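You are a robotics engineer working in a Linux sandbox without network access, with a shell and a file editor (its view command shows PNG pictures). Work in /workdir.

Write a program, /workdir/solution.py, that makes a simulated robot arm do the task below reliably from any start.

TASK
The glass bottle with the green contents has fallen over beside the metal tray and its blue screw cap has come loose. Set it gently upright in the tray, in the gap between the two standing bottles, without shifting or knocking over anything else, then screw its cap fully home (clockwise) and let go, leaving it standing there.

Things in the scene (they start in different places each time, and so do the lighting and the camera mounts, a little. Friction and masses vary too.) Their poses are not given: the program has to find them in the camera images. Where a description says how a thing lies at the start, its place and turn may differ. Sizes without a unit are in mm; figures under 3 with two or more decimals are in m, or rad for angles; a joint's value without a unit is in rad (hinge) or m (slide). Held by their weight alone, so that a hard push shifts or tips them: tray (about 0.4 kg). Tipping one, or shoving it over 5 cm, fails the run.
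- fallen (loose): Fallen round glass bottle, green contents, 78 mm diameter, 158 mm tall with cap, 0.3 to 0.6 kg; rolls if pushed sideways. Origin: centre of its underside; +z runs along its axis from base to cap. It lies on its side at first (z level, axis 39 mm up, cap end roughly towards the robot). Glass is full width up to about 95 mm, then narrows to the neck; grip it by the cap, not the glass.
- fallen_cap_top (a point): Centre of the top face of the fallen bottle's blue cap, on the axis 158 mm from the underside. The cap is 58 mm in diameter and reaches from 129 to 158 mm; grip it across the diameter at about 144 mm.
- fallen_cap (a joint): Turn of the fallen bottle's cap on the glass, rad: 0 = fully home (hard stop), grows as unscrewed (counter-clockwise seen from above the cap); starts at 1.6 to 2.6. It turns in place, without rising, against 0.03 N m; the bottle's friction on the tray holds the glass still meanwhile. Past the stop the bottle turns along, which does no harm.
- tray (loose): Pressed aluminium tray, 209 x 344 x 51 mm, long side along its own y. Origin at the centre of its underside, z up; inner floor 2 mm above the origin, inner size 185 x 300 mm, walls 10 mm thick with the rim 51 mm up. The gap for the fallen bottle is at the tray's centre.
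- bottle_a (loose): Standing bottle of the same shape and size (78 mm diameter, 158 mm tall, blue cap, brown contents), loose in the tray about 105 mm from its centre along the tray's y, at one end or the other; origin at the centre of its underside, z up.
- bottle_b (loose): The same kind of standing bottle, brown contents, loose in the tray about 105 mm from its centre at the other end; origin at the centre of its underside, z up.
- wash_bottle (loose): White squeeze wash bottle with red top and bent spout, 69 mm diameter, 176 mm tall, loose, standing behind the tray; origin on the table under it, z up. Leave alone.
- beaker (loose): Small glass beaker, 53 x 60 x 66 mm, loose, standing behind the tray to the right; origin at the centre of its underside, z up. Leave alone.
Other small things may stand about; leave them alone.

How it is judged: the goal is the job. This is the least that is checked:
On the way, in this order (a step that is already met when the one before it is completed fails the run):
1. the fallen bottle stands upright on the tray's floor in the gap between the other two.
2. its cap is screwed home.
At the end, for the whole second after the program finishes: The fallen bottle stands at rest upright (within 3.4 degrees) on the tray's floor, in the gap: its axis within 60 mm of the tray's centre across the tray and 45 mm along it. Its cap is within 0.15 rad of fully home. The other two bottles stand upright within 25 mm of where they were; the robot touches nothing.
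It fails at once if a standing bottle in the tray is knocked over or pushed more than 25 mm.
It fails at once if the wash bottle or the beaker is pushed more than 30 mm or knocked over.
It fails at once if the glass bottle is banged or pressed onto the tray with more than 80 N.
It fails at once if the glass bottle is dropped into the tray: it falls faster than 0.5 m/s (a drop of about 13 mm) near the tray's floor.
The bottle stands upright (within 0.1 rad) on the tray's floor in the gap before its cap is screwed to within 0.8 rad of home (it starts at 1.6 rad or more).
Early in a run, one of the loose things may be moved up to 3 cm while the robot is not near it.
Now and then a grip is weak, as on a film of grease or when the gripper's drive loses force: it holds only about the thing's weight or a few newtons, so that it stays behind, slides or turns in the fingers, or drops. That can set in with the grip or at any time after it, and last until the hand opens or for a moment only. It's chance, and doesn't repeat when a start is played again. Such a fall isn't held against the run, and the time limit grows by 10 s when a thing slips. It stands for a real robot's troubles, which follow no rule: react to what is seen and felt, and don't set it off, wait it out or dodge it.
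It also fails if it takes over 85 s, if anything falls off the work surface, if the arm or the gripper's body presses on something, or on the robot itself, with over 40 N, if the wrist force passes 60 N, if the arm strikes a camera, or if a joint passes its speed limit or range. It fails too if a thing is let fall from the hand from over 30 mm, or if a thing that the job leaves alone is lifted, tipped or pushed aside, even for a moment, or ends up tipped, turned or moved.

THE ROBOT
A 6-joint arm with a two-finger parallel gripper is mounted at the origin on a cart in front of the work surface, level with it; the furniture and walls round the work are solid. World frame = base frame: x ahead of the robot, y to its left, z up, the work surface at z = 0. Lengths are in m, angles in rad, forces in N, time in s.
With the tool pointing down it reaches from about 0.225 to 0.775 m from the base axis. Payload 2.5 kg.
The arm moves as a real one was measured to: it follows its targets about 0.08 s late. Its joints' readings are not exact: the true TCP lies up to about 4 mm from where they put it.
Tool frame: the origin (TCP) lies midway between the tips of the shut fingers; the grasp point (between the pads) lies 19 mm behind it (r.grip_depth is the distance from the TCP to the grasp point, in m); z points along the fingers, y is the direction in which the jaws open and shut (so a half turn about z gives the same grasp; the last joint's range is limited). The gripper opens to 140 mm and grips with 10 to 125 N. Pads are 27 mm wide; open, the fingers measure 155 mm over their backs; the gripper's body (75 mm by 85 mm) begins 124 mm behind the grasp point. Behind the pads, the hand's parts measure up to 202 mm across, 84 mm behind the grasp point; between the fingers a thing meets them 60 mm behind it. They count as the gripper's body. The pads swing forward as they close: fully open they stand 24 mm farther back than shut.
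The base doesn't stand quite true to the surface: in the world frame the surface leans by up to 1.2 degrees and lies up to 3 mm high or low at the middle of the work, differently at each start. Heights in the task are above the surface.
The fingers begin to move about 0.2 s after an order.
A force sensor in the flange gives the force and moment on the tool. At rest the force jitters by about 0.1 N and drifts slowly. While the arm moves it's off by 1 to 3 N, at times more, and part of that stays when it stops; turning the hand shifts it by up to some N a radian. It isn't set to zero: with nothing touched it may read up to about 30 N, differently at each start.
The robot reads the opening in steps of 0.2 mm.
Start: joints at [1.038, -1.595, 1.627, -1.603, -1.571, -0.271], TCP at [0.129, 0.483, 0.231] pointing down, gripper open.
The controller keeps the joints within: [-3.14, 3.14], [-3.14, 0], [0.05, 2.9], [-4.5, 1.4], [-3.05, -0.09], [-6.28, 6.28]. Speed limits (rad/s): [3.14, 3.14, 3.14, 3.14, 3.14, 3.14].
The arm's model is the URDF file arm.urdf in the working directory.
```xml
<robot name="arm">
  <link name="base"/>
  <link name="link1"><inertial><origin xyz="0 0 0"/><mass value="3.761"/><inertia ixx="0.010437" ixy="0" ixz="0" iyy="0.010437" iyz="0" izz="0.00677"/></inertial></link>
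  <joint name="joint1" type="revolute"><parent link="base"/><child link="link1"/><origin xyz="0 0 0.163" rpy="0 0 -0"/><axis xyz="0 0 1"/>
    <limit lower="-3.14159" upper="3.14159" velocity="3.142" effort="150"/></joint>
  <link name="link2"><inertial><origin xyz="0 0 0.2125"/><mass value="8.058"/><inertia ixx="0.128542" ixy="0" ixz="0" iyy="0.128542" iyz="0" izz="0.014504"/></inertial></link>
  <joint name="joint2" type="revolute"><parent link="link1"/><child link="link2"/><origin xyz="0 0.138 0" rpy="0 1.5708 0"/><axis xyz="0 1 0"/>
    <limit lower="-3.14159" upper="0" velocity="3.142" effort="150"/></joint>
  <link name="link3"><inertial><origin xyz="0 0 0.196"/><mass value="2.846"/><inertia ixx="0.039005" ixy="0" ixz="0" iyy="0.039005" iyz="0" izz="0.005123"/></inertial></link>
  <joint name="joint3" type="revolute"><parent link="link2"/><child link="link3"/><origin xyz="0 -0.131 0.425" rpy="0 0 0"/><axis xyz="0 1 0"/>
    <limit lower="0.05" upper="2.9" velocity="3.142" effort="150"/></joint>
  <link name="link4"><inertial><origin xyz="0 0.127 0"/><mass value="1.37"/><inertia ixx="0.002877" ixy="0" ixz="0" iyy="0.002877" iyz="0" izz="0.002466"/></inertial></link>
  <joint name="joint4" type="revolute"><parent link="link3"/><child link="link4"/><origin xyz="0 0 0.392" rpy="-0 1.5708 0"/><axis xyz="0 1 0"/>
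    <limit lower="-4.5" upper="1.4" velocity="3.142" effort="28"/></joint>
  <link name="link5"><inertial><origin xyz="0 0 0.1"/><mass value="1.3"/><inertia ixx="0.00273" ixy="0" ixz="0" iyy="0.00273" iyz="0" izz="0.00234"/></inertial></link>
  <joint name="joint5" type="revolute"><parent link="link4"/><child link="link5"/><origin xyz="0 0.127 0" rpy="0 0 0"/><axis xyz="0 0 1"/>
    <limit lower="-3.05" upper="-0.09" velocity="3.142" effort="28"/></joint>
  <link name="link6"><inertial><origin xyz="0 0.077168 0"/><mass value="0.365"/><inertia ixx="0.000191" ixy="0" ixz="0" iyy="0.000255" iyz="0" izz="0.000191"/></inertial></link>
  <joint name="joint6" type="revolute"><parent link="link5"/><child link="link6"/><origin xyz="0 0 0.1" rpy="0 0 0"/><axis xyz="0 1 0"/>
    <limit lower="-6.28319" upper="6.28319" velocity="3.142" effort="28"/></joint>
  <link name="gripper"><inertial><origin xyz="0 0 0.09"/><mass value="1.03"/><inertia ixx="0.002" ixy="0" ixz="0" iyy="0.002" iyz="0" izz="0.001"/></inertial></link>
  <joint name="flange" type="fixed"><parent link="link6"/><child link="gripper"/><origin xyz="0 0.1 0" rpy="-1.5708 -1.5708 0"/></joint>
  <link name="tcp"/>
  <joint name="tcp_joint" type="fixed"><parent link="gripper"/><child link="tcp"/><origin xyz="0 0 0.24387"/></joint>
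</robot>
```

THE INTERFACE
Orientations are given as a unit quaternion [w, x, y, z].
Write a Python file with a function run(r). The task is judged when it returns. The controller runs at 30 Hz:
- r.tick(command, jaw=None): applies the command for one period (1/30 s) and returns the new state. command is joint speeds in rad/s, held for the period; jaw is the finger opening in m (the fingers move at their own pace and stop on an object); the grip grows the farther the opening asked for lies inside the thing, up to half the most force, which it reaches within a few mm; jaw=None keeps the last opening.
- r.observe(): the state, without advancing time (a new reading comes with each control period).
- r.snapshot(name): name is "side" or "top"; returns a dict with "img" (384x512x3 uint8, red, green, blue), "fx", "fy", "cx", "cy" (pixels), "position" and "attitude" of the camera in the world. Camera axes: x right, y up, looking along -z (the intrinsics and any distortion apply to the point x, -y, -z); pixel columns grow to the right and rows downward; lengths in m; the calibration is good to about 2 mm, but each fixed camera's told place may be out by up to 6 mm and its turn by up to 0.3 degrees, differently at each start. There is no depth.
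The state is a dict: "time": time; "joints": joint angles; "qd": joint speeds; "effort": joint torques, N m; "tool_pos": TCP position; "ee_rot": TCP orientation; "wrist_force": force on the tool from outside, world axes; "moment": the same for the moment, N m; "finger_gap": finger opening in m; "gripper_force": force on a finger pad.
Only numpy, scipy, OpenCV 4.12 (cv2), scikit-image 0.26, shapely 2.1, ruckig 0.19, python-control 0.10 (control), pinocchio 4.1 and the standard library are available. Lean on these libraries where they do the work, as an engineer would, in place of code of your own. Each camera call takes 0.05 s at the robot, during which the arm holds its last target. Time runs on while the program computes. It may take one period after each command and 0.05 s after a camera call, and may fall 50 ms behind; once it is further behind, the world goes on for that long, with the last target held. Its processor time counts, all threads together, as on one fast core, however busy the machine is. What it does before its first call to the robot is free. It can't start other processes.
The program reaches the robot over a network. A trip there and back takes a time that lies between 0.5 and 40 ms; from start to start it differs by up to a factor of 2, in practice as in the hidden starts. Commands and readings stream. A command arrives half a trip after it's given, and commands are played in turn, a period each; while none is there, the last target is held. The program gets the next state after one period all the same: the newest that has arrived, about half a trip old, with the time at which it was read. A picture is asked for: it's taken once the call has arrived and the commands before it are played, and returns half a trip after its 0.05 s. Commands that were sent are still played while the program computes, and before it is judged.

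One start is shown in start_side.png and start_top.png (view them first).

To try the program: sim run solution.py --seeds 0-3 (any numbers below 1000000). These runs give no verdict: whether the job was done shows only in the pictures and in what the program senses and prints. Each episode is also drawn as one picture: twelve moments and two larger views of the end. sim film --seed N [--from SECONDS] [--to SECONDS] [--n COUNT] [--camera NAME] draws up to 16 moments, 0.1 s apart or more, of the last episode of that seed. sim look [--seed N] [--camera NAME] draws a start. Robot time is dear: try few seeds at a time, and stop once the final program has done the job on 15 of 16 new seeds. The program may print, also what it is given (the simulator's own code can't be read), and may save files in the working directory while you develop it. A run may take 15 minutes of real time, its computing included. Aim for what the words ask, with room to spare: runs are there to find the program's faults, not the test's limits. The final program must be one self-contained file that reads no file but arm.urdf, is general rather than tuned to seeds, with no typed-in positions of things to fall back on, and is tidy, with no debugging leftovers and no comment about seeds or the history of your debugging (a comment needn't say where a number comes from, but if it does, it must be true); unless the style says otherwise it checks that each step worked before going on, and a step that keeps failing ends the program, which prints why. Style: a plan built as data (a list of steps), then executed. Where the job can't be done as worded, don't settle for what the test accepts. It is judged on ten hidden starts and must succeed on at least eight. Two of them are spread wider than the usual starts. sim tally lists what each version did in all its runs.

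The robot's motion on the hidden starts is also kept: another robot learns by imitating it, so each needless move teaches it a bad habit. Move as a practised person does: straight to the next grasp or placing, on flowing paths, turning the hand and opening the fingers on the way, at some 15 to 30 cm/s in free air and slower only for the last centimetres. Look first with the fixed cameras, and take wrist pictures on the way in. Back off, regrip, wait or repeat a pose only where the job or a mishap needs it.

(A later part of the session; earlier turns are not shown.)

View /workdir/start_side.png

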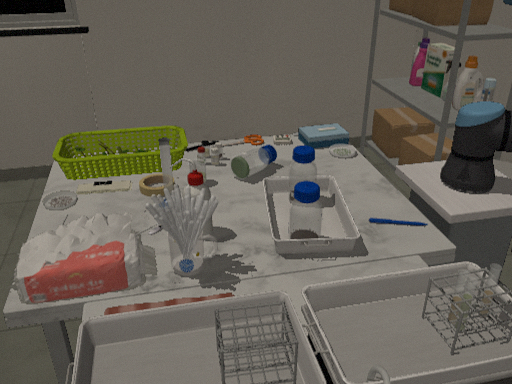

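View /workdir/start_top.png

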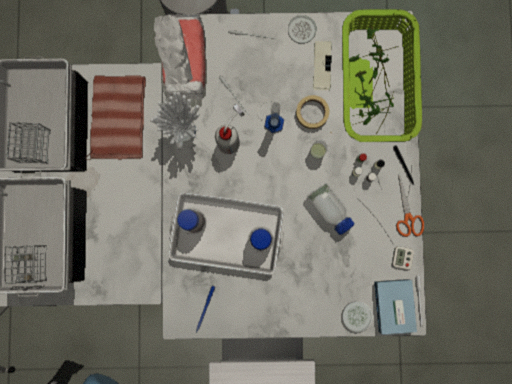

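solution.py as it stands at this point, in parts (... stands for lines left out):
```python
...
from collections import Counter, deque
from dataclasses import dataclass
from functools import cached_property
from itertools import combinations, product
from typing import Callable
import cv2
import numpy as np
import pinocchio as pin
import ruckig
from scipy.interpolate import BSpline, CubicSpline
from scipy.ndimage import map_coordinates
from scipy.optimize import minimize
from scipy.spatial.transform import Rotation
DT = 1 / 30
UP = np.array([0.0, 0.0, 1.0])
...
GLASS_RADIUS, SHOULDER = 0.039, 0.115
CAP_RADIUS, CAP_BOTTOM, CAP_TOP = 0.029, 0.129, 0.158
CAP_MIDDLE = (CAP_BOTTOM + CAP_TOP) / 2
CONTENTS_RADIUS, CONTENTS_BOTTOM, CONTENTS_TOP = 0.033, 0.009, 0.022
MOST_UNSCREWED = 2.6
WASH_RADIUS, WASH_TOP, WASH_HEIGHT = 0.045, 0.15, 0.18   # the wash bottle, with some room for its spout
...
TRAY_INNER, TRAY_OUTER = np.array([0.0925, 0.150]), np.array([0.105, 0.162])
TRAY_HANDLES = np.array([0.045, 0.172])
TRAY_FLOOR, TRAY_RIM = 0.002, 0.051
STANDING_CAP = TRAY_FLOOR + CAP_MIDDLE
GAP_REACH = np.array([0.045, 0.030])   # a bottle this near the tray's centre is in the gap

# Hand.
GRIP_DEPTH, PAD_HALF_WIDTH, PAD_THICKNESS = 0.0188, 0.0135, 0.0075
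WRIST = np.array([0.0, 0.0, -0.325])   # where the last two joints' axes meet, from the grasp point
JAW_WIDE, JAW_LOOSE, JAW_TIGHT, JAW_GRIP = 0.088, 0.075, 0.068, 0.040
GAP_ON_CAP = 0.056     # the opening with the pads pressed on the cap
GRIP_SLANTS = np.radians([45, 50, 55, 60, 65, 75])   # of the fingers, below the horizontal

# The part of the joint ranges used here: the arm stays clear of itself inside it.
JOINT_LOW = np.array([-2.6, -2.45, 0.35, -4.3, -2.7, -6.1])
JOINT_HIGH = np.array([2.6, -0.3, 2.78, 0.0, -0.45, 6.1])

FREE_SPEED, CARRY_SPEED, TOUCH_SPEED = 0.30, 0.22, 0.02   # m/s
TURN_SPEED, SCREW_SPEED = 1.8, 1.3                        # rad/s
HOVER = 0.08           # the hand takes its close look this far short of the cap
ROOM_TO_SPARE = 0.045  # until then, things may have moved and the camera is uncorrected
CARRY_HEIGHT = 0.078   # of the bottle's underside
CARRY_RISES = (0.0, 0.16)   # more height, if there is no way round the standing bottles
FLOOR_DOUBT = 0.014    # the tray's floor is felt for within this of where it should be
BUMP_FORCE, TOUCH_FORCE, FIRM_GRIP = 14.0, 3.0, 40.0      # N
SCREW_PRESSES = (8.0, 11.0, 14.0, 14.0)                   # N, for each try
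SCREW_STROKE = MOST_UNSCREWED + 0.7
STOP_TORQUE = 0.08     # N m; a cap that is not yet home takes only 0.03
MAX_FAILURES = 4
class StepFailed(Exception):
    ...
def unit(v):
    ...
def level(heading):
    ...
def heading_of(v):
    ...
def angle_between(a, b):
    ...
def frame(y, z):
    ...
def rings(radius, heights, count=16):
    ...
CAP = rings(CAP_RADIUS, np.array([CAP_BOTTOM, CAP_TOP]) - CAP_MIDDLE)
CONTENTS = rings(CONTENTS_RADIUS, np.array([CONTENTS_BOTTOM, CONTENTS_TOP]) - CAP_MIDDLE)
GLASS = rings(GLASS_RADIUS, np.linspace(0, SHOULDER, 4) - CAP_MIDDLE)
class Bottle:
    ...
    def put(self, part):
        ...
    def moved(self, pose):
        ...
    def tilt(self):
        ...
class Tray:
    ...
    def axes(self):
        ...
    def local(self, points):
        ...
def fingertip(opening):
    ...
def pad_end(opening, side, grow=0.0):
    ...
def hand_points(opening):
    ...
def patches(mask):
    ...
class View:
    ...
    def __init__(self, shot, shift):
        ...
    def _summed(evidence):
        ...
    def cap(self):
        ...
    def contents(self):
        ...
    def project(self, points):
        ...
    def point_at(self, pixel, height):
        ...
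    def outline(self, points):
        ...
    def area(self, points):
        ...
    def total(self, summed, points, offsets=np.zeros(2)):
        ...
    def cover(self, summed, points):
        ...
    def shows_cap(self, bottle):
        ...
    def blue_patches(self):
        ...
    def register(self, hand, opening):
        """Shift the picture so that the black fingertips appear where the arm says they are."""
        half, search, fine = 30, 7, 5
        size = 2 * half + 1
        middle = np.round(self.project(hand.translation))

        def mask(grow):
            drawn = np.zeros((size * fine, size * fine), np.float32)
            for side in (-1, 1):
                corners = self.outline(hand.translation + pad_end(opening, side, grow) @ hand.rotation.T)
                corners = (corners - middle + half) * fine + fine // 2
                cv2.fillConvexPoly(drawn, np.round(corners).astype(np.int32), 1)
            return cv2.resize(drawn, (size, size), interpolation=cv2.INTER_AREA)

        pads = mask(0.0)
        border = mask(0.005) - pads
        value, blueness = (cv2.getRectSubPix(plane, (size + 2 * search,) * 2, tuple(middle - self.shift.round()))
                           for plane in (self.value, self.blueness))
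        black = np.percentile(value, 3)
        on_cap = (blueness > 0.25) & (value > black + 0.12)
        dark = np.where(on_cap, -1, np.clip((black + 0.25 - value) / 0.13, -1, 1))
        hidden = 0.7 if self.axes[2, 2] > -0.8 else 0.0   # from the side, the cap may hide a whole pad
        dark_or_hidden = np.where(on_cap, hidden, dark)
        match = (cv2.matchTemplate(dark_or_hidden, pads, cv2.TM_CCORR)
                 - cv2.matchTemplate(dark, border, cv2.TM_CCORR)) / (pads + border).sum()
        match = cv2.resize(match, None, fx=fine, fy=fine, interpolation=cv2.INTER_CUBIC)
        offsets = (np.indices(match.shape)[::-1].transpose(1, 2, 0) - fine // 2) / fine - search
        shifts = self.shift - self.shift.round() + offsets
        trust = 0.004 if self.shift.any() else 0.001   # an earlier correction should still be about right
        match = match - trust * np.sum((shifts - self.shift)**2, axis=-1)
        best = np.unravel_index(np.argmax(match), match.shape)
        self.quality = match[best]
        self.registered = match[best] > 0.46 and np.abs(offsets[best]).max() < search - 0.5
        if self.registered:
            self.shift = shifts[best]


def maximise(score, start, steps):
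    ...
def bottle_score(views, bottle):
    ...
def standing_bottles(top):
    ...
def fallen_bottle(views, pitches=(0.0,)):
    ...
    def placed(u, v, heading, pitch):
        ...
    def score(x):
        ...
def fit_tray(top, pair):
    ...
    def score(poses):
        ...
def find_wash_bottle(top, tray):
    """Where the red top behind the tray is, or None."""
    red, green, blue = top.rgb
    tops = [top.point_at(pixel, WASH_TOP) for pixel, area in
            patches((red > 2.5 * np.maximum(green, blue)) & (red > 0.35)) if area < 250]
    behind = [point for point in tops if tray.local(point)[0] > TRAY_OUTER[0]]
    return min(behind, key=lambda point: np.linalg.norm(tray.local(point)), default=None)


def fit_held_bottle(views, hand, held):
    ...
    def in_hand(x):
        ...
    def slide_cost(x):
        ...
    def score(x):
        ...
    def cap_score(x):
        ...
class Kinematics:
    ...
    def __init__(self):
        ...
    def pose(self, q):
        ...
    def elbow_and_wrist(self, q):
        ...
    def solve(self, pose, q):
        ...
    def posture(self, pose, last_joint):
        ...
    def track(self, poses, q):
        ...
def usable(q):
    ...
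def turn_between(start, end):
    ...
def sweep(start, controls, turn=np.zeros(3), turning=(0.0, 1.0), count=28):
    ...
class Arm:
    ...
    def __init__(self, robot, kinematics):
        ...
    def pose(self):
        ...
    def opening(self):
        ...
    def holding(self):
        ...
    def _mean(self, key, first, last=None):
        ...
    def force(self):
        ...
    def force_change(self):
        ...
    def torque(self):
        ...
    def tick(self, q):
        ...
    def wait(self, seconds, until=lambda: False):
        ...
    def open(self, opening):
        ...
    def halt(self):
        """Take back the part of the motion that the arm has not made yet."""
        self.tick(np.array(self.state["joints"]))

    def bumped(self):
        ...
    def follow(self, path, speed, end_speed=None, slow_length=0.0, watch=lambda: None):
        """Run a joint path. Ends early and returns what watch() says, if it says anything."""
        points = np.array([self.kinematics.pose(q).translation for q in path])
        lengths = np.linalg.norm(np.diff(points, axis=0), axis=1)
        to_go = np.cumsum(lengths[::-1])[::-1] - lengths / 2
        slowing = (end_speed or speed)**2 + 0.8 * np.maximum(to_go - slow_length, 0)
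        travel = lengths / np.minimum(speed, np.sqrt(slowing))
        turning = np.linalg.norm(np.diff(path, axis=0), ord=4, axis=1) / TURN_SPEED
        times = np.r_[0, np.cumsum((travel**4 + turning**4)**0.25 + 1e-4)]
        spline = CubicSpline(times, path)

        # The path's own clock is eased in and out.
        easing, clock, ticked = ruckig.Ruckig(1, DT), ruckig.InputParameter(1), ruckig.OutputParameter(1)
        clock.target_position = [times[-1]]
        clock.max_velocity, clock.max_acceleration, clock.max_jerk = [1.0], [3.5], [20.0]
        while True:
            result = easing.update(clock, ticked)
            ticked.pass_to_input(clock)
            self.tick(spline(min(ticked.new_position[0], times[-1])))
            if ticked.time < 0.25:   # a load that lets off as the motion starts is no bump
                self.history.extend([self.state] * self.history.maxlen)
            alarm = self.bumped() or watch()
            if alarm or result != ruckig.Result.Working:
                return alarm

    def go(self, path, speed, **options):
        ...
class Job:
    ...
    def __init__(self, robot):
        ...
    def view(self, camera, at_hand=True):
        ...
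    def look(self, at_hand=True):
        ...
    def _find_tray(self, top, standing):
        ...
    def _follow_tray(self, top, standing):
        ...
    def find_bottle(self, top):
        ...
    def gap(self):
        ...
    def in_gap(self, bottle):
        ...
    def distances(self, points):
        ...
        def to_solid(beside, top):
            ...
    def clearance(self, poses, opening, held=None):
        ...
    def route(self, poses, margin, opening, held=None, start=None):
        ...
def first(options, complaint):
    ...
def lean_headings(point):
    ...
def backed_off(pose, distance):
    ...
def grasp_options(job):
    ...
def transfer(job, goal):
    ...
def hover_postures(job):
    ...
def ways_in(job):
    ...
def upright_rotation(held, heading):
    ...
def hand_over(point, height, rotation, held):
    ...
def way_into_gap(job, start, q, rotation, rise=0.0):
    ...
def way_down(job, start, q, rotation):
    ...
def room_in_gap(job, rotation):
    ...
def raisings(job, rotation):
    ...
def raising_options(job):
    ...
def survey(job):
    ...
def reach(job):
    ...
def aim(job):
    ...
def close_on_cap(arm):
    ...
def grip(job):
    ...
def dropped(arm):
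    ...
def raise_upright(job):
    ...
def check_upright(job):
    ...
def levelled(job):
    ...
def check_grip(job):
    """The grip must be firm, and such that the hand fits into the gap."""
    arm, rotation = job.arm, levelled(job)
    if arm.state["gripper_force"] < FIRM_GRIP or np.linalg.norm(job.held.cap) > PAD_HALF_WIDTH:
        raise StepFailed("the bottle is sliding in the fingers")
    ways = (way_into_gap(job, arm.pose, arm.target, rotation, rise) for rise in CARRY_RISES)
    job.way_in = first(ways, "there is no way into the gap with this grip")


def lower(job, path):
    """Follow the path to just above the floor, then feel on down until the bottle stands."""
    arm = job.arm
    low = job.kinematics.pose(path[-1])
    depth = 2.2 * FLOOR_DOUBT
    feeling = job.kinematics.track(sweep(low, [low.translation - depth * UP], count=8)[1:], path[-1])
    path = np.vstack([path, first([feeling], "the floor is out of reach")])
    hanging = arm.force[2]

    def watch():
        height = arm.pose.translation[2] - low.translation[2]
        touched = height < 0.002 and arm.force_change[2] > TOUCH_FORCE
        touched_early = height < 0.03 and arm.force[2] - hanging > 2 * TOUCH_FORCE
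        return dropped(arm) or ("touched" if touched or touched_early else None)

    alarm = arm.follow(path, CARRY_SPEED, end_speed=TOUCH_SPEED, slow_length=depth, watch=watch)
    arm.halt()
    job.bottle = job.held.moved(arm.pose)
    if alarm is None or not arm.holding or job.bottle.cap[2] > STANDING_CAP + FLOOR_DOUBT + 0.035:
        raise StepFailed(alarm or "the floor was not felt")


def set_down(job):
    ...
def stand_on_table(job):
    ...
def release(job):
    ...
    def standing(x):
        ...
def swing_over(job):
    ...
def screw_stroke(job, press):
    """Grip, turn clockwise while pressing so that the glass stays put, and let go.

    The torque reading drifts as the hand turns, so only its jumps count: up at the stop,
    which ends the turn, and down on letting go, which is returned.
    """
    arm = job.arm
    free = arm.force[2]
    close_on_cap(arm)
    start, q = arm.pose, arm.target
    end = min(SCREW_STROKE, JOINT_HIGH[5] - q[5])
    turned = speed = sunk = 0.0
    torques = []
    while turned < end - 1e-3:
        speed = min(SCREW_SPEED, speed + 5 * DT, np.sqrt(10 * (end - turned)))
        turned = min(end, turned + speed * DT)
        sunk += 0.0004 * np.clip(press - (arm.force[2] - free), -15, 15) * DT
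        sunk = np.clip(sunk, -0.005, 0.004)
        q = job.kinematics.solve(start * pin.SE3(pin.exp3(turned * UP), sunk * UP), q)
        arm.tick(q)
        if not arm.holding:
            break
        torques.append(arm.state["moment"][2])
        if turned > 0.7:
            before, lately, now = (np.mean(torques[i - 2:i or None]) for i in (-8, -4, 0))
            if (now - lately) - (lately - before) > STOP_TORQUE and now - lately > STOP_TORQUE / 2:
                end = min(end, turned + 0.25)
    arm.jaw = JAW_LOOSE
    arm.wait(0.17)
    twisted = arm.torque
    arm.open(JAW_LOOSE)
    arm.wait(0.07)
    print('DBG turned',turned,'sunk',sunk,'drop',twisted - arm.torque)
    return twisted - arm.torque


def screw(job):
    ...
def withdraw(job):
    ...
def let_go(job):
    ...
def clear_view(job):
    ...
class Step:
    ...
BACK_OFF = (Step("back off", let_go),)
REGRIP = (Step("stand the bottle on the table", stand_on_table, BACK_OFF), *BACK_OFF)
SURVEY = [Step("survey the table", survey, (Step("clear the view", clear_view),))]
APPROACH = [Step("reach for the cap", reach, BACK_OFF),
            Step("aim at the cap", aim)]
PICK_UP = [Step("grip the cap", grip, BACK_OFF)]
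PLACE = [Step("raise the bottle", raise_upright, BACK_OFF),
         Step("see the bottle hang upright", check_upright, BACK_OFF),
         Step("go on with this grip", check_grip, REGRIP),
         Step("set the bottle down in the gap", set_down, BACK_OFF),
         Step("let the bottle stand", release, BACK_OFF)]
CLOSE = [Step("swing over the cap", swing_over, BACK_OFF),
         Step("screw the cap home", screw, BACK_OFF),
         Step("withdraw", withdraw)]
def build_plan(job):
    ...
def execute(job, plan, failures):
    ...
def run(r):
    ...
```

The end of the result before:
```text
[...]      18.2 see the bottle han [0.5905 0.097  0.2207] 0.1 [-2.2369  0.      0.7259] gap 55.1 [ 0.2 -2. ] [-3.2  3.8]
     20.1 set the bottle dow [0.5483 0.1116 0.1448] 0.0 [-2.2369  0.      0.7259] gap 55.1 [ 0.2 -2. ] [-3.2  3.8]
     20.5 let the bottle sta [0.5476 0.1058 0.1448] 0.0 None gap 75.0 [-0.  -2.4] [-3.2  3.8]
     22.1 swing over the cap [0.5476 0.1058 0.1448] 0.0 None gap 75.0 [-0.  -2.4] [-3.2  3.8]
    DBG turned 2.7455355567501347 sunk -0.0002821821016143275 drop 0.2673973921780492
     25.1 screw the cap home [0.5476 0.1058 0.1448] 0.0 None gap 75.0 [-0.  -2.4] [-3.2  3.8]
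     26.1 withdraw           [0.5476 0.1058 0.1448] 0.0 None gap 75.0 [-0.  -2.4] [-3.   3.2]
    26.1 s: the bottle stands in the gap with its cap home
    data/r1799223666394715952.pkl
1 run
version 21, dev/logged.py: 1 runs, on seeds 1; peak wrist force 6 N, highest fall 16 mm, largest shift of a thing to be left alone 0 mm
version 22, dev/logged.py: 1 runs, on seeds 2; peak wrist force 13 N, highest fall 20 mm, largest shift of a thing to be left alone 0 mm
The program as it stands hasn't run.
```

```bash
cd /workdir; python - <<'E'
s=open('solution.py').read()
def rep(a,b):
    global s
    assert a in s,a
    s=s.replace(a,b)
rep("    print('DBG turned',turned,'sunk',sunk,'drop',twisted - arm.torque)\n","")
rep("        self.quality = match[best]\n","")
rep("red > 2.5 *","red > 2.1 *")
rep("np.linalg.norm(job.held.cap) > PAD_HALF_WIDTH","np.linalg.norm(job.held.cap) > MOST_SLIDE")
rep("GRIP_SLANTS =","MOST_SLIDE = 0.016     # of the cap from the grasp point, for a grip to be trusted\nGRIP_SLANTS =")
rep('''            if alarm or result != ruckig.Result.Working:
                return alarm
''','''            if alarm:
                self.halt()
            if alarm or result != ruckig.Result.Working:
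                return alarm
''')
rep('''        self.tick(np.array(self.state["joints"]))
''','''        here = np.array(self.state["joints"])
        for _ in range(2):
            self.tick(here)
''')
rep("slow_length=depth, watch=watch)\n    arm.halt()\n","slow_length=depth, watch=watch)\n")
open('solution.py','w').write(s)
E
cat solution.py; python -m pyflakes solution.py 2>&1 | head; awk 'length>112' solution.py
```

```text
"""Stand the fallen bottle in the tray, between the other two, and screw its cap home.

The hand takes the lying cap at a slant, so that half a turn of the wrist brings the
bottle upright. It sets the bottle down by feel, swings over the cap and turns it until
the stop is felt. Things are found by fitting their outlines to colour in the pictures,
and the fingers, seen in the same pictures, correct the cameras' calibration.
"""
from collections import Counter, deque
from dataclasses import dataclass
from functools import cached_property
from itertools import combinations, product
from typing import Callable

import cv2
import numpy as np
import pinocchio as pin
import ruckig
from scipy.interpolate import BSpline, CubicSpline
from scipy.ndimage import map_coordinates
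from scipy.optimize import minimize
from scipy.spatial.transform import Rotation

DT = 1 / 30
UP = np.array([0.0, 0.0, 1.0])

# Bottles: radii, and heights above the underside.
GLASS_RADIUS, SHOULDER = 0.039, 0.115
CAP_RADIUS, CAP_BOTTOM, CAP_TOP = 0.029, 0.129, 0.158
CAP_MIDDLE = (CAP_BOTTOM + CAP_TOP) / 2
CONTENTS_RADIUS, CONTENTS_BOTTOM, CONTENTS_TOP = 0.033, 0.009, 0.022
MOST_UNSCREWED = 2.6
WASH_RADIUS, WASH_TOP, WASH_HEIGHT = 0.045, 0.15, 0.18   # the wash bottle, with some room for its spout

# Tray: half sizes (across, along) and heights.
TRAY_INNER, TRAY_OUTER = np.array([0.0925, 0.150]), np.array([0.105, 0.162])
TRAY_HANDLES = np.array([0.045, 0.172])
TRAY_FLOOR, TRAY_RIM = 0.002, 0.051
STANDING_CAP = TRAY_FLOOR + CAP_MIDDLE
GAP_REACH = np.array([0.045, 0.030])   # a bottle this near the tray's centre is in the gap

# Hand.
GRIP_DEPTH, PAD_HALF_WIDTH, PAD_THICKNESS = 0.0188, 0.0135, 0.0075
WRIST = np.array([0.0, 0.0, -0.325])   # where the last two joints' axes meet, from the grasp point
JAW_WIDE, JAW_LOOSE, JAW_TIGHT, JAW_GRIP = 0.088, 0.075, 0.068, 0.040
GAP_ON_CAP = 0.056     # the opening with the pads pressed on the cap
MOST_SLIDE = 0.016     # of the cap from the grasp point, for a grip to be trusted
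GRIP_SLANTS = np.radians([45, 50, 55, 60, 65, 75])   # of the fingers, below the horizontal

# The part of the joint ranges used here: the arm stays clear of itself inside it.
JOINT_LOW = np.array([-2.6, -2.45, 0.35, -4.3, -2.7, -6.1])
JOINT_HIGH = np.array([2.6, -0.3, 2.78, 0.0, -0.45, 6.1])

FREE_SPEED, CARRY_SPEED, TOUCH_SPEED = 0.30, 0.22, 0.02   # m/s
TURN_SPEED, SCREW_SPEED = 1.8, 1.3                        # rad/s
HOVER = 0.08           # the hand takes its close look this far short of the cap
ROOM_TO_SPARE = 0.045  # until then, things may have moved and the camera is uncorrected
CARRY_HEIGHT = 0.078   # of the bottle's underside
CARRY_RISES = (0.0, 0.16)   # more height, if there is no way round the standing bottles
FLOOR_DOUBT = 0.014    # the tray's floor is felt for within this of where it should be
BUMP_FORCE, TOUCH_FORCE, FIRM_GRIP = 14.0, 3.0, 40.0      # N
SCREW_PRESSES = (8.0, 11.0, 14.0, 14.0)                   # N, for each try
SCREW_STROKE = MOST_UNSCREWED + 0.7
STOP_TORQUE = 0.08     # N m; a cap that is not yet home takes only 0.03
MAX_FAILURES = 4


class StepFailed(Exception):
    """A step did not do what it was for; the message says why."""


# ---------------------------------------------------------------- geometry

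def unit(v):
    return v / np.linalg.norm(v)


def level(heading):
    """The horizontal unit vector with this heading."""
    return np.array([np.cos(heading), np.sin(heading), 0.0])


def heading_of(v):
    return np.arctan2(v[1], v[0])


def angle_between(a, b):
    return np.arctan2(np.linalg.norm(np.cross(a, b)), a @ b)


def frame(y, z):
    return np.array([pin.skew(y) @ z, y, z]).T


def rings(radius, heights, count=16):
    """Points on circles round the z axis."""
    t = np.linspace(0, 2 * np.pi, count, endpoint=False)
    return np.array([(radius * np.cos(a), radius * np.sin(a), h) for h in heights for a in t])


# A bottle's parts, about the middle of its cap.
CAP = rings(CAP_RADIUS, np.array([CAP_BOTTOM, CAP_TOP]) - CAP_MIDDLE)
CONTENTS = rings(CONTENTS_RADIUS, np.array([CONTENTS_BOTTOM, CONTENTS_TOP]) - CAP_MIDDLE)
GLASS = rings(GLASS_RADIUS, np.linspace(0, SHOULDER, 4) - CAP_MIDDLE)


@dataclass
class Bottle:
    cap: np.ndarray    # middle of the cap
    axis: np.ndarray   # from base to cap

    def put(self, part):
        return self.cap + part @ pin.Quaternion.FromTwoVectors(UP, self.axis).matrix().T

    def moved(self, pose):
        return Bottle(pose.act(self.cap), pose.rotation @ self.axis)

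    @property
    def tilt(self):
        return angle_between(self.axis, UP)


@dataclass
class Tray:
    centre: np.ndarray
    heading: float     # of its short side, away from the robot

    @property
    def axes(self):
        return frame(level(self.heading + np.pi / 2), UP)

    def local(self, points):
        return ((points - self.centre) @ self.axes)[..., :2]


def fingertip(opening):
    """How far the tips stand ahead of the grasp point: the pads swing on 0.1 m links."""
    return GRIP_DEPTH - 0.1 + np.sqrt(0.1**2 - (opening / 2 - 0.005)**2)


def pad_end(opening, side, grow=0.0):
    """Corners of the last 2 cm of one pad, in the hand's frame."""
    tip = fingertip(opening) - 0.001   # the very tip is lost in the blur
    return np.array(list(product(
        (-PAD_HALF_WIDTH - grow, PAD_HALF_WIDTH + grow),
        (side * (opening / 2 - grow), side * (opening / 2 + PAD_THICKNESS + grow)),
        (tip - 0.02, tip + 2 * grow))))


def hand_points(opening):
    """Points on the outside of the fingers, the gripper's body and the wrist."""
    half, tip = opening / 2, fingertip(opening)
    corners = [(PAD_HALF_WIDTH, half + PAD_THICKNESS, tip),
               (PAD_HALF_WIDTH, half + 0.012, tip - 0.04),
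               (0.019, half + 0.031, tip - 0.075),
               (0.019, 0.066, -0.145)]
    edge = np.vstack([np.linspace(a, b, 5) for a, b in zip(corners, corners[1:])])
    fingers = [edge * (x, y, 1) for x in (-1, 1) for y in (-1, 1)]
    return np.vstack(fingers + [rings(0.045, np.linspace(-0.124, -0.36, 7), 8)])


# ---------------------------------------------------------------- seeing

def patches(mask):
    """Centres and areas of a mask's patches, specks aside."""
    _, _, stats, centres = cv2.connectedComponentsWithStats(mask.astype(np.uint8))
    return [(c, a) for c, a in zip(centres[1:], stats[1:, cv2.CC_STAT_AREA]) if a > 60]


class View:
    """One picture, as evidence (-1 to 1) that a pixel shows a cap, contents or a finger."""

    def __init__(self, shot, shift):
        self.focal = np.array([shot["fx"], shot["fy"]])
        self.middle = np.array([shot["cx"], shot["cy"]])
        self.shift, self.registered = shift, False
        self.position = np.asarray(shot["position"])
        attitude = Rotation.from_quat(shot["attitude"], scalar_first=True)
        self.axes = attitude.as_matrix() * (1, -1, -1)

        # White is what most of the lit work surface looks like.
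        image = shot["img"].astype(np.float32)
        rows, columns = image.shape[:2]
        sample = image[rows // 3:2 * rows // 3:3, columns // 3:3 * columns // 4:3].reshape(-1, 3)
        brightness = sample.sum(axis=1)
        white = np.median(sample[brightness >= np.percentile(brightness, 40)], axis=0)
        self.rgb = [plane / w for plane, w in zip(cv2.split(image), white)]

        red, green, blue = self.rgb
        self.value = np.maximum(np.maximum(red, green), blue)
        self.blueness = (blue - np.maximum(red, green)) / (blue + 0.1)

    @staticmethod
    def _summed(evidence):
        return np.cumsum(evidence, axis=1) - evidence / 2

    @cached_property
    def cap(self):
        evidence = np.clip((self.blueness - 0.27) / 0.2, -1, 1)
        return self._summed(np.where(self.value < 0.3, np.maximum(evidence, 0), evidence))

    @cached_property
    def contents(self):
        red, green, blue = (cv2.GaussianBlur(plane, (0, 0), 0.7) for plane in self.rgb)
        greenness = (green - np.maximum(0.75 * red + 0.25 * blue, blue)) / (green + 0.1)
        evidence = np.clip((greenness - 0.025) / 0.05, -0.5, 1)
        return self._summed(np.where((self.value < 0.3) | (self.blueness > 0.2), 0, evidence))

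    def project(self, points):
        local = (points - self.position) @ self.axes
        return local[..., :2] / local[..., 2:] * self.focal + self.middle + self.shift

    def point_at(self, pixel, height):
        ray = self.axes @ np.append((pixel - self.middle - self.shift) / self.focal, 1)
        return self.position + ray * (height - self.position[2]) / ray[2]

    def outline(self, points):
        return cv2.convexHull(self.project(points).astype(np.float32))[:, 0]

    def area(self, points):
        return cv2.contourArea(self.outline(points))

    def total(self, summed, points, offsets=np.zeros(2)):
        """Evidence inside a convex body's outline (Green's theorem), for each pixel offset."""
        corners = self.outline(points)
        edges = np.concatenate([corners[1:], corners[:1]]) - corners
        samples = corners + np.array([0.1, 0.3, 0.5, 0.7, 0.9])[:, None, None] * edges
        samples = samples + offsets[..., None, None, :]
        values = map_coordinates(summed, [samples[..., 1], samples[..., 0]], order=1, mode="nearest")
        return values.mean(axis=-2) @ edges[:, 1]

    def cover(self, summed, points):
        return self.total(summed, points) / self.area(points)

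    def shows_cap(self, bottle):
        return self.cover(self.cap, bottle.put(CAP)) > 0.2

    def blue_patches(self):
        return patches(self.blueness > 0.27)

    def register(self, hand, opening):
        """Shift the picture so that the black fingertips appear where the arm says they are."""
        half, search, fine = 30, 7, 5
        size = 2 * half + 1
        middle = np.round(self.project(hand.translation))

        def mask(grow):
            drawn = np.zeros((size * fine, size * fine), np.float32)
            for side in (-1, 1):
                corners = self.outline(hand.translation + pad_end(opening, side, grow) @ hand.rotation.T)
                corners = (corners - middle + half) * fine + fine // 2
                cv2.fillConvexPoly(drawn, np.round(corners).astype(np.int32), 1)
            return cv2.resize(drawn, (size, size), interpolation=cv2.INTER_AREA)

        pads = mask(0.0)
        border = mask(0.005) - pads
        value, blueness = (cv2.getRectSubPix(plane, (size + 2 * search,) * 2, tuple(middle - self.shift.round()))
                           for plane in (self.value, self.blueness))
        black = np.percentile(value, 3)
        on_cap = (blueness > 0.25) & (value > black + 0.12)
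        dark = np.where(on_cap, -1, np.clip((black + 0.25 - value) / 0.13, -1, 1))
        hidden = 0.7 if self.axes[2, 2] > -0.8 else 0.0   # from the side, the cap may hide a whole pad
        dark_or_hidden = np.where(on_cap, hidden, dark)
        match = (cv2.matchTemplate(dark_or_hidden, pads, cv2.TM_CCORR)
                 - cv2.matchTemplate(dark, border, cv2.TM_CCORR)) / (pads + border).sum()
        match = cv2.resize(match, None, fx=fine, fy=fine, interpolation=cv2.INTER_CUBIC)
        offsets = (np.indices(match.shape)[::-1].transpose(1, 2, 0) - fine // 2) / fine - search
        shifts = self.shift - self.shift.round() + offsets
        trust = 0.004 if self.shift.any() else 0.001   # an earlier correction should still be about right
        match = match - trust * np.sum((shifts - self.shift)**2, axis=-1)
        best = np.unravel_index(np.argmax(match), match.shape)
        self.registered = match[best] > 0.46 and np.abs(offsets[best]).max() < search - 0.5
        if self.registered:
            self.shift = shifts[best]


def maximise(score, start, steps):
    """Climb from start; steps gives each parameter's scale, and a zero holds it fixed."""
    start, moves = np.asarray(start, float), np.diag(steps)[np.nonzero(steps)]
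    simplex = np.vstack([np.zeros(len(moves)), np.eye(len(moves))])
    result = minimize(lambda x: -score(start + x @ moves), simplex[0], method="Nelder-Mead",
                      options=dict(initial_simplex=simplex, xatol=0.06, fatol=np.inf, maxfev=90))
    return start + result.x @ moves


def bottle_score(views, bottle):
    cap, contents = bottle.put(CAP), bottle.put(CONTENTS)
    return sum(v.total(v.cap, cap) + v.total(v.contents, contents) for v in views)


def standing_bottles(top):
    """The bottles whose caps show as whole discs."""
    found = []
    for pixel, area in top.blue_patches():
        bottle = Bottle(top.point_at(pixel, STANDING_CAP), UP)
        cap = bottle.put(CAP)
        if 0.8 < area / top.area(cap) < 1.25 and top.cover(top.cap, cap) > 0.6:
            found.append(bottle)
    return found


def fallen_bottle(views, pitches=(0.0,)):
    """The best match for a cap with green contents behind it, or None.

    The base rests on the surface; with pitches to try, the cap end may be propped up.
    """
    top = views[0]

    def placed(u, v, heading, pitch):
        height = GLASS_RADIUS * np.cos(pitch) + CAP_MIDDLE * np.sin(pitch)
        return Bottle(top.point_at(np.array([u, v]), height), level(heading) * np.cos(pitch) + UP * np.sin(pitch))

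    def score(x):
        return bottle_score(views, placed(*x))

    found = []
    for pixel, area in top.blue_patches():
        cap = placed(*pixel, 0.0, np.mean(pitches)).put(CAP)
        if not 0.55 < area / top.area(cap) < 1.35 or top.cover(top.cap, cap) < -0.25:
            continue
        guess = max(((*pixel, h, p) for h in np.radians(np.arange(0, 360, 15)) for p in pitches), key=score)
        if top.cover(top.contents, placed(*guess).put(CONTENTS)) < 0:
            continue
        fit = maximise(score, guess, (0.7, 0.7, 0.06, 0.08 if any(pitches) else 0.0))
        bottle = placed(*fit)
        if top.cover(top.cap, bottle.put(CAP)) > 0.42 and top.cover(top.contents, bottle.put(CONTENTS)) > 0.3:
            found.append((score(fit), bottle))
    return max(found, key=lambda item: item[0])[1] if found else None


def fit_tray(top, pair):
    """The tray round two standing bottles: a dark wall between a bright floor and rim."""
    t = np.linspace(-0.8, 0.8, 8)
    outline = np.vstack([np.column_stack(side) for s in (-1, 1)
                         for side in ((t, np.full_like(t, s)), (np.full_like(t, s), t))])
    bands = np.array([np.column_stack([outline * (TRAY_INNER + out), np.full(len(outline), z)])
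                      for out, z in ((-0.015, TRAY_FLOOR), (0.0, 0.03), (0.012, TRAY_RIM))])
    brightness = np.clip(top.value, 0.3, 1.1)

    def score(poses):
        x, y, h = np.moveaxis(np.asarray(poses), -1, 0)[..., None, None]
        a, b, z = np.moveaxis(bands, -1, 0)
        points = np.stack(np.broadcast_arrays(x + a * np.cos(h) - b * np.sin(h),
                                              y + a * np.sin(h) + b * np.cos(h), z), axis=-1)
        pixels = top.project(points)
        values = map_coordinates(brightness, [pixels[..., 1], pixels[..., 0]], order=1)
< truncated lines 346-778 >
...Round the near side of the standing bottles (or, with a rise, over them) and down into the gap."""
    above = hand_over(job.gap, CARRY_HEIGHT, rotation, job.held)
    low = hand_over(job.gap, TRAY_FLOOR + FLOOR_DOUBT, rotation, job.held)
    turn = turn_between(start.rotation, rotation)
    across, along = (start.translation - above) @ job.tray.axes[:, :2]
    corners = [(across * 0.6, along * 0.6, across * 0.2)]
    corners += [(-out, np.clip(1.1 * along, -wide, wide), -out)
                for out, wide in product((0.11, 0.13, 0.16), (0.16, 0.24))]
    for first_across, first_along, second_across in corners:
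        bends = ((first_across, first_along, rise), (second_across, 0.1 * first_along, rise), (0, 0, rise))
        controls = [above + job.tray.axes @ bend for bend in bends] + [(above + low) / 2, low]
        poses = sweep(start, controls, turn, turning=(0.0, 0.4), count=36)
        path = job.route(poses, 0.018, GAP_ON_CAP, job.held, q)
        if path is not None:
            return path
    return None


def way_down(job, start, q, rotation):
    """Straight down, to stand the bottle where it hangs."""
    low = hand_over(job.held.moved(start).cap, FLOOR_DOUBT, rotation, job.held)
    poses = sweep(start, [low], turn_between(start.rotation, rotation), turning=(0.0, 0.7), count=12)
    return job.route(poses, 0.01, JAW_WIDE, job.held, q)


def room_in_gap(job, rotation):
    """Whether the hand, turned like this, can open between the standing bottles."""
    pose = pin.SE3(rotation, hand_over(job.gap, -0.004, rotation, job.held))
    return job.clearance([pose], JAW_LOOSE).min() > 0.007 and job.kinematics.posture(pose, 0.0) is not None


def raisings(job, rotation):
    """Paths that lift the held bottle clear of the table while the hand turns to this rotation."""
    start, held = job.arm.pose, job.held
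    bottle = held.moved(start)
    on_table = bottle.put(GLASS)[:, 2].min() < CARRY_HEIGHT / 2
    nearest = min(job.neighbours, key=lambda n: np.linalg.norm(n.cap - bottle.cap))
    drifts = [np.zeros(3), 0.06 * unit((bottle.cap - nearest.cap) * (1, 1, 0))]
    if on_table:
        onward = unit((job.gap - 0.16 * job.tray.axes[:, 0] - bottle.cap) * (1, 1, 0))
        drifts = [0.05 * onward, *drifts, -0.1 * bottle.axis * (1, 1, 0)]
    hemmed_in = job.distances(bottle.put(GLASS)).min() < 0.01
    turn_from = 0.35 if hemmed_in else 0.08 if on_table else 0.0
    short = turn_between(start.rotation, rotation)
    size = np.linalg.norm(short)
    turns = [short, short * (1 - 2 * np.pi / size)] if size > 2.7 else [short]
    for drift, turn in product(drifts, turns):
        end = hand_over(bottle.cap + drift, CARRY_HEIGHT, rotation, held)
        rise = (end[2] - start.translation[2]) * UP
        poses = sweep(start, [start.translation + rise / 2, start.translation + rise + 0.4 * drift, end],
                      turn, turning=(turn_from, 1.0))
        path = job.route(poses, 0.018, GAP_ON_CAP, held)
        if path is not None:
            yield path, poses[-1]


def raising_options(job):
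    """Raisings from which the bottle can go on into the gap or, failing that, be stood on the table."""
    rotations = [upright_rotation(job.held, heading) for heading in lean_headings(job.gap)]
    for rise, rotation in product(CARRY_RISES, rotations):
        if room_in_gap(job, rotation):
            for path, end in raisings(job, rotation):
                if way_into_gap(job, end, path[-1], rotation, rise) is not None:
                    yield path
    for rotation in rotations:
        for path, end in raisings(job, rotation):
            if way_down(job, end, path[-1], rotation) is not None:
                yield path


# ---------------------------------------------------------------- the steps

def survey(job):
    """Find everything; after a mishap, let the bottle come to rest first."""
    earlier = job.bottle
    for _ in range(12):
        top = job.look(at_hand=False)
        job.bottle = job.find_bottle(top)
        if job.bottle is None:
            raise StepFailed("the bottle is not in sight")
        if earlier is None or np.linalg.norm(job.bottle.cap - earlier.cap) < 0.002:
            return
        earlier = job.bottle
        job.arm.wait(0.25)


def reach(job):
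    path = first((transfer(job, q) for q in hover_postures(job)), "no way to reach the cap")
    job.arm.jaw = JAW_WIDE
    job.arm.go(path, FREE_SPEED)
    job.arm.wait(0.1)


def aim(job):
    """Look again, now that the fingers are beside the cap to correct the camera by."""
    top = job.look()
    bottle = job.find_bottle(top)
    if bottle and np.linalg.norm(bottle.cap - job.bottle.cap) < 0.06:
        job.bottle = bottle
    elif not (top.shows_cap(job.bottle) or job.view("side").shows_cap(job.bottle)):   # the arm may hide the rest
        raise StepFailed("the bottle is no longer where it was")


def close_on_cap(arm):
    """Close the fingers, and once more if they do not take hold firmly."""
    opening = arm.jaw
    for _ in range(2):
        arm.jaw = JAW_GRIP
        arm.wait(0.8, until=lambda: arm.state["gripper_force"] > FIRM_GRIP or not arm.holding)
        arm.wait(0.07)
        if abs(arm.opening - GAP_ON_CAP) > 0.004:
            raise StepFailed(f"the fingers closed to {arm.opening * 1000:.0f} mm, not on the cap")
        if arm.state["gripper_force"] > FIRM_GRIP:
            return
        arm.open(opening)
    raise StepFailed("the grip is weak")


def grip(job):
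    path, job.arm.jaw = first(ways_in(job), "no way in to the cap")
    job.arm.go(path, 0.16, end_speed=0.06)
    close_on_cap(job.arm)
    job.held = job.bottle.moved(job.arm.pose.inverse())


def dropped(arm):
    return None if arm.holding else "the bottle slipped out of the fingers"


def raise_upright(job):
    path = first(raising_options(job), "no way to bring the bottle upright")
    job.arm.go(path, CARRY_SPEED, watch=lambda: dropped(job.arm))
    job.arm.wait(0.1)


def check_upright(job):
    hand = job.arm.pose
    top, side = job.look(), job.view("side")
    held = fit_held_bottle([top, side] if side.registered else [top], hand, job.held)
    if not job.arm.holding or (held is None and job.arm.state["gripper_force"] < 1):
        job.held = None
        raise StepFailed("the bottle is no longer in the hand")
    job.held = held or job.held
    if job.held.moved(hand).tilt > 0.25:
        raise StepFailed("the bottle turned in the fingers")


def levelled(job):
    """The hand's rotation, corrected for what tilt the bottle has left."""
    hand = job.arm.pose
    return pin.Quaternion.FromTwoVectors(job.held.moved(hand).axis, UP).matrix() @ hand.rotation


def check_grip(job):
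    """The grip must be firm, and such that the hand fits into the gap."""
    arm, rotation = job.arm, levelled(job)
    if arm.state["gripper_force"] < FIRM_GRIP or np.linalg.norm(job.held.cap) > MOST_SLIDE:
        raise StepFailed("the bottle is sliding in the fingers")
    ways = (way_into_gap(job, arm.pose, arm.target, rotation, rise) for rise in CARRY_RISES)
    job.way_in = first(ways, "there is no way into the gap with this grip")


def lower(job, path):
    """Follow the path to just above the floor, then feel on down until the bottle stands."""
    arm = job.arm
    low = job.kinematics.pose(path[-1])
    depth = 2.2 * FLOOR_DOUBT
    feeling = job.kinematics.track(sweep(low, [low.translation - depth * UP], count=8)[1:], path[-1])
    path = np.vstack([path, first([feeling], "the floor is out of reach")])
    hanging = arm.force[2]

    def watch():
        height = arm.pose.translation[2] - low.translation[2]
        touched = height < 0.002 and arm.force_change[2] > TOUCH_FORCE
        touched_early = height < 0.03 and arm.force[2] - hanging > 2 * TOUCH_FORCE
        return dropped(arm) or ("touched" if touched or touched_early else None)

    alarm = arm.follow(path, CARRY_SPEED, end_speed=TOUCH_SPEED, slow_length=depth, watch=watch)
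    job.bottle = job.held.moved(arm.pose)
    if alarm is None or not arm.holding or job.bottle.cap[2] > STANDING_CAP + FLOOR_DOUBT + 0.035:
        raise StepFailed(alarm or "the floor was not felt")


def set_down(job):
    lower(job, job.way_in)


def stand_on_table(job):
    lower(job, first([way_down(job, job.arm.pose, job.arm.target, levelled(job))], "no room below"))
    job.held = None


def release(job):
    job.arm.open(JAW_LOOSE)
    job.arm.wait(0.1)
    job.held = None
    felt = job.bottle.cap
    height = felt[2] if abs(felt[2] - STANDING_CAP) < FLOOR_DOUBT else STANDING_CAP

    def standing(x):
        return Bottle(np.array([x[0], x[1], height]), UP)

    if angle_between(job.arm.pose.rotation[:, 2], -UP) > 0.5:
        view = job.look()
        place = maximise(lambda x: view.total(view.cap, standing(x).put(CAP)), felt[:2], (0.004, 0.004))
    else:   # a steep hand hides the cap from the top camera
        view, place = job.view("side"), felt
    job.bottle = standing(place)
    if not (view.shows_cap(job.bottle) and job.in_gap(job.bottle)):
        raise StepFailed("the bottle is not standing in the gap")


def swing_over(job):
    start = job.arm.pose
    rotation = frame(unit(start.rotation[:, 1] * (1, 1, 0)), -UP)
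    end = job.bottle.cap + 0.005 * UP   # keeps the fingertips off the glass
    poses = sweep(start, [np.append(end[:2], max(end[2], start.translation[2])), end],
                  turn_between(start.rotation, rotation), count=16)
    job.arm.jaw = JAW_LOOSE
    job.arm.go(first([job.route(poses, 0.005, JAW_LOOSE)], "no way over the cap"), 0.15)
    job.arm.wait(0.1)


def screw_stroke(job, press):
    """Grip, turn clockwise while pressing so that the glass stays put, and let go.

    The torque reading drifts as the hand turns, so only its jumps count: up at the stop,
    which ends the turn, and down on letting go, which is returned.
    """
    arm = job.arm
    free = arm.force[2]
    close_on_cap(arm)
    start, q = arm.pose, arm.target
    end = min(SCREW_STROKE, JOINT_HIGH[5] - q[5])
    turned = speed = sunk = 0.0
    torques = []
    while turned < end - 1e-3:
        speed = min(SCREW_SPEED, speed + 5 * DT, np.sqrt(10 * (end - turned)))
        turned = min(end, turned + speed * DT)
        sunk += 0.0004 * np.clip(press - (arm.force[2] - free), -15, 15) * DT
        sunk = np.clip(sunk, -0.005, 0.004)
        q = job.kinematics.solve(start * pin.SE3(pin.exp3(turned * UP), sunk * UP), q)
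        arm.tick(q)
        if not arm.holding:
            break
        torques.append(arm.state["moment"][2])
        if turned > 0.7:
            before, lately, now = (np.mean(torques[i - 2:i or None]) for i in (-8, -4, 0))
            if (now - lately) - (lately - before) > STOP_TORQUE and now - lately > STOP_TORQUE / 2:
                end = min(end, turned + 0.25)
    arm.jaw = JAW_LOOSE
    arm.wait(0.17)
    twisted = arm.torque
    arm.open(JAW_LOOSE)
    arm.wait(0.07)
    return twisted - arm.torque


def screw(job):
    arm = job.arm
    for press in SCREW_PRESSES:
        if JOINT_HIGH[5] - arm.target[5] < 1.5:
            arm.go(np.linspace(arm.target, arm.target - np.pi * np.eye(6)[5], 8), FREE_SPEED)
            arm.wait(0.1)
        if screw_stroke(job, press) > STOP_TORQUE:
            return
    raise StepFailed("the cap's stop was not felt")


def withdraw(job):
    start = job.arm.pose
    poses = sweep(start, [start.translation + 0.07 * UP], count=8)
    job.arm.go(first([job.kinematics.track(poses, job.arm.target)], "no way up"), 0.2)
    job.arm.wait(0.1)
    if not job.view("side").shows_cap(job.bottle):
        raise StepFailed("the bottle did not stay standing")


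def let_go(job):
    """Unless the bottle is still in hand above the table, open the fingers and make room to look."""
    arm = job.arm
    arm.wait(0.1)
    if job.held and arm.holding:
        return
    job.held = None
    arm.open(max(arm.jaw, JAW_LOOSE))
    start = arm.pose
    ways = (job.route(sweep(start, [start.translation + HOVER * back], count=8), 0.005, arm.jaw)
            for back in (-start.rotation[:, 2], UP))
    arm.go(first(ways, "no room to back off"), 0.2)
    arm.wait(0.1)


def clear_view(job):
    """Take the arm back to where it started, out of the cameras' way."""
    if job.tray and np.abs(job.arm.target - job.home).max() > 0.01:
        job.arm.go(first([transfer(job, job.home)], "no way out of the cameras' view"), FREE_SPEED)
    job.arm.wait(0.2)


# ---------------------------------------------------------------- the plan

@dataclass(frozen=True)
class Step:
    name: str
    act: Callable
    remedy: tuple = ()   # steps to take if it fails, before planning afresh


BACK_OFF = (Step("back off", let_go),)
REGRIP = (Step("stand the bottle on the table", stand_on_table, BACK_OFF), *BACK_OFF)

SURVEY = [Step("survey the table", survey, (Step("clear the view", clear_view),))]
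APPROACH = [Step("reach for the cap", reach, BACK_OFF),
            Step("aim at the cap", aim)]
PICK_UP = [Step("grip the cap", grip, BACK_OFF)]
PLACE = [Step("raise the bottle", raise_upright, BACK_OFF),
         Step("see the bottle hang upright", check_upright, BACK_OFF),
         Step("go on with this grip", check_grip, REGRIP),
         Step("set the bottle down in the gap", set_down, BACK_OFF),
         Step("let the bottle stand", release, BACK_OFF)]
CLOSE = [Step("swing over the cap", swing_over, BACK_OFF),
         Step("screw the cap home", screw, BACK_OFF),
         Step("withdraw", withdraw)]


def build_plan(job):
    """The steps that are left to do, as things stand."""
    if job.held:
        return PLACE + CLOSE
    if job.in_gap(job.bottle):
        return APPROACH + CLOSE
    return APPROACH + PICK_UP + PLACE + CLOSE


def execute(job, plan, failures):
    """Run the steps in order. True if all worked; if not, the failed step's remedy is run."""
    for step in plan:
        try:
            step.act(job)
        except StepFailed as reason:
            failures[step.name] += 1
            print(f"{job.arm.state['time']:.1f} s: could not {step.name}: {reason}")
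            if failures[step.name] < MAX_FAILURES:
                execute(job, step.remedy, failures)
            return False
    return True


def run(r):
    job, failures = Job(r), Counter()
    while max(failures.values(), default=0) < MAX_FAILURES:
        if (job.held or execute(job, SURVEY, failures)) and execute(job, build_plan(job), failures):
            print(f"{job.arm.state['time']:.1f} s: the bottle stands in the gap with its cap home")
            return
    print(f"giving up: could not {failures.most_common(1)[0][0]} in {MAX_FAILURES} tries")
        value, blueness = (cv2.getRectSubPix(plane, (size + 2 * search,) * 2, tuple(middle - self.shift.round()))
        return Bottle(top.point_at(np.array([u, v]), height), level(heading) * np.cos(pitch) + UP * np.sin(pitch))
    elif not (top.shows_cap(job.bottle) or job.view("side").shows_cap(job.bottle)):   # the arm may hide the rest
```

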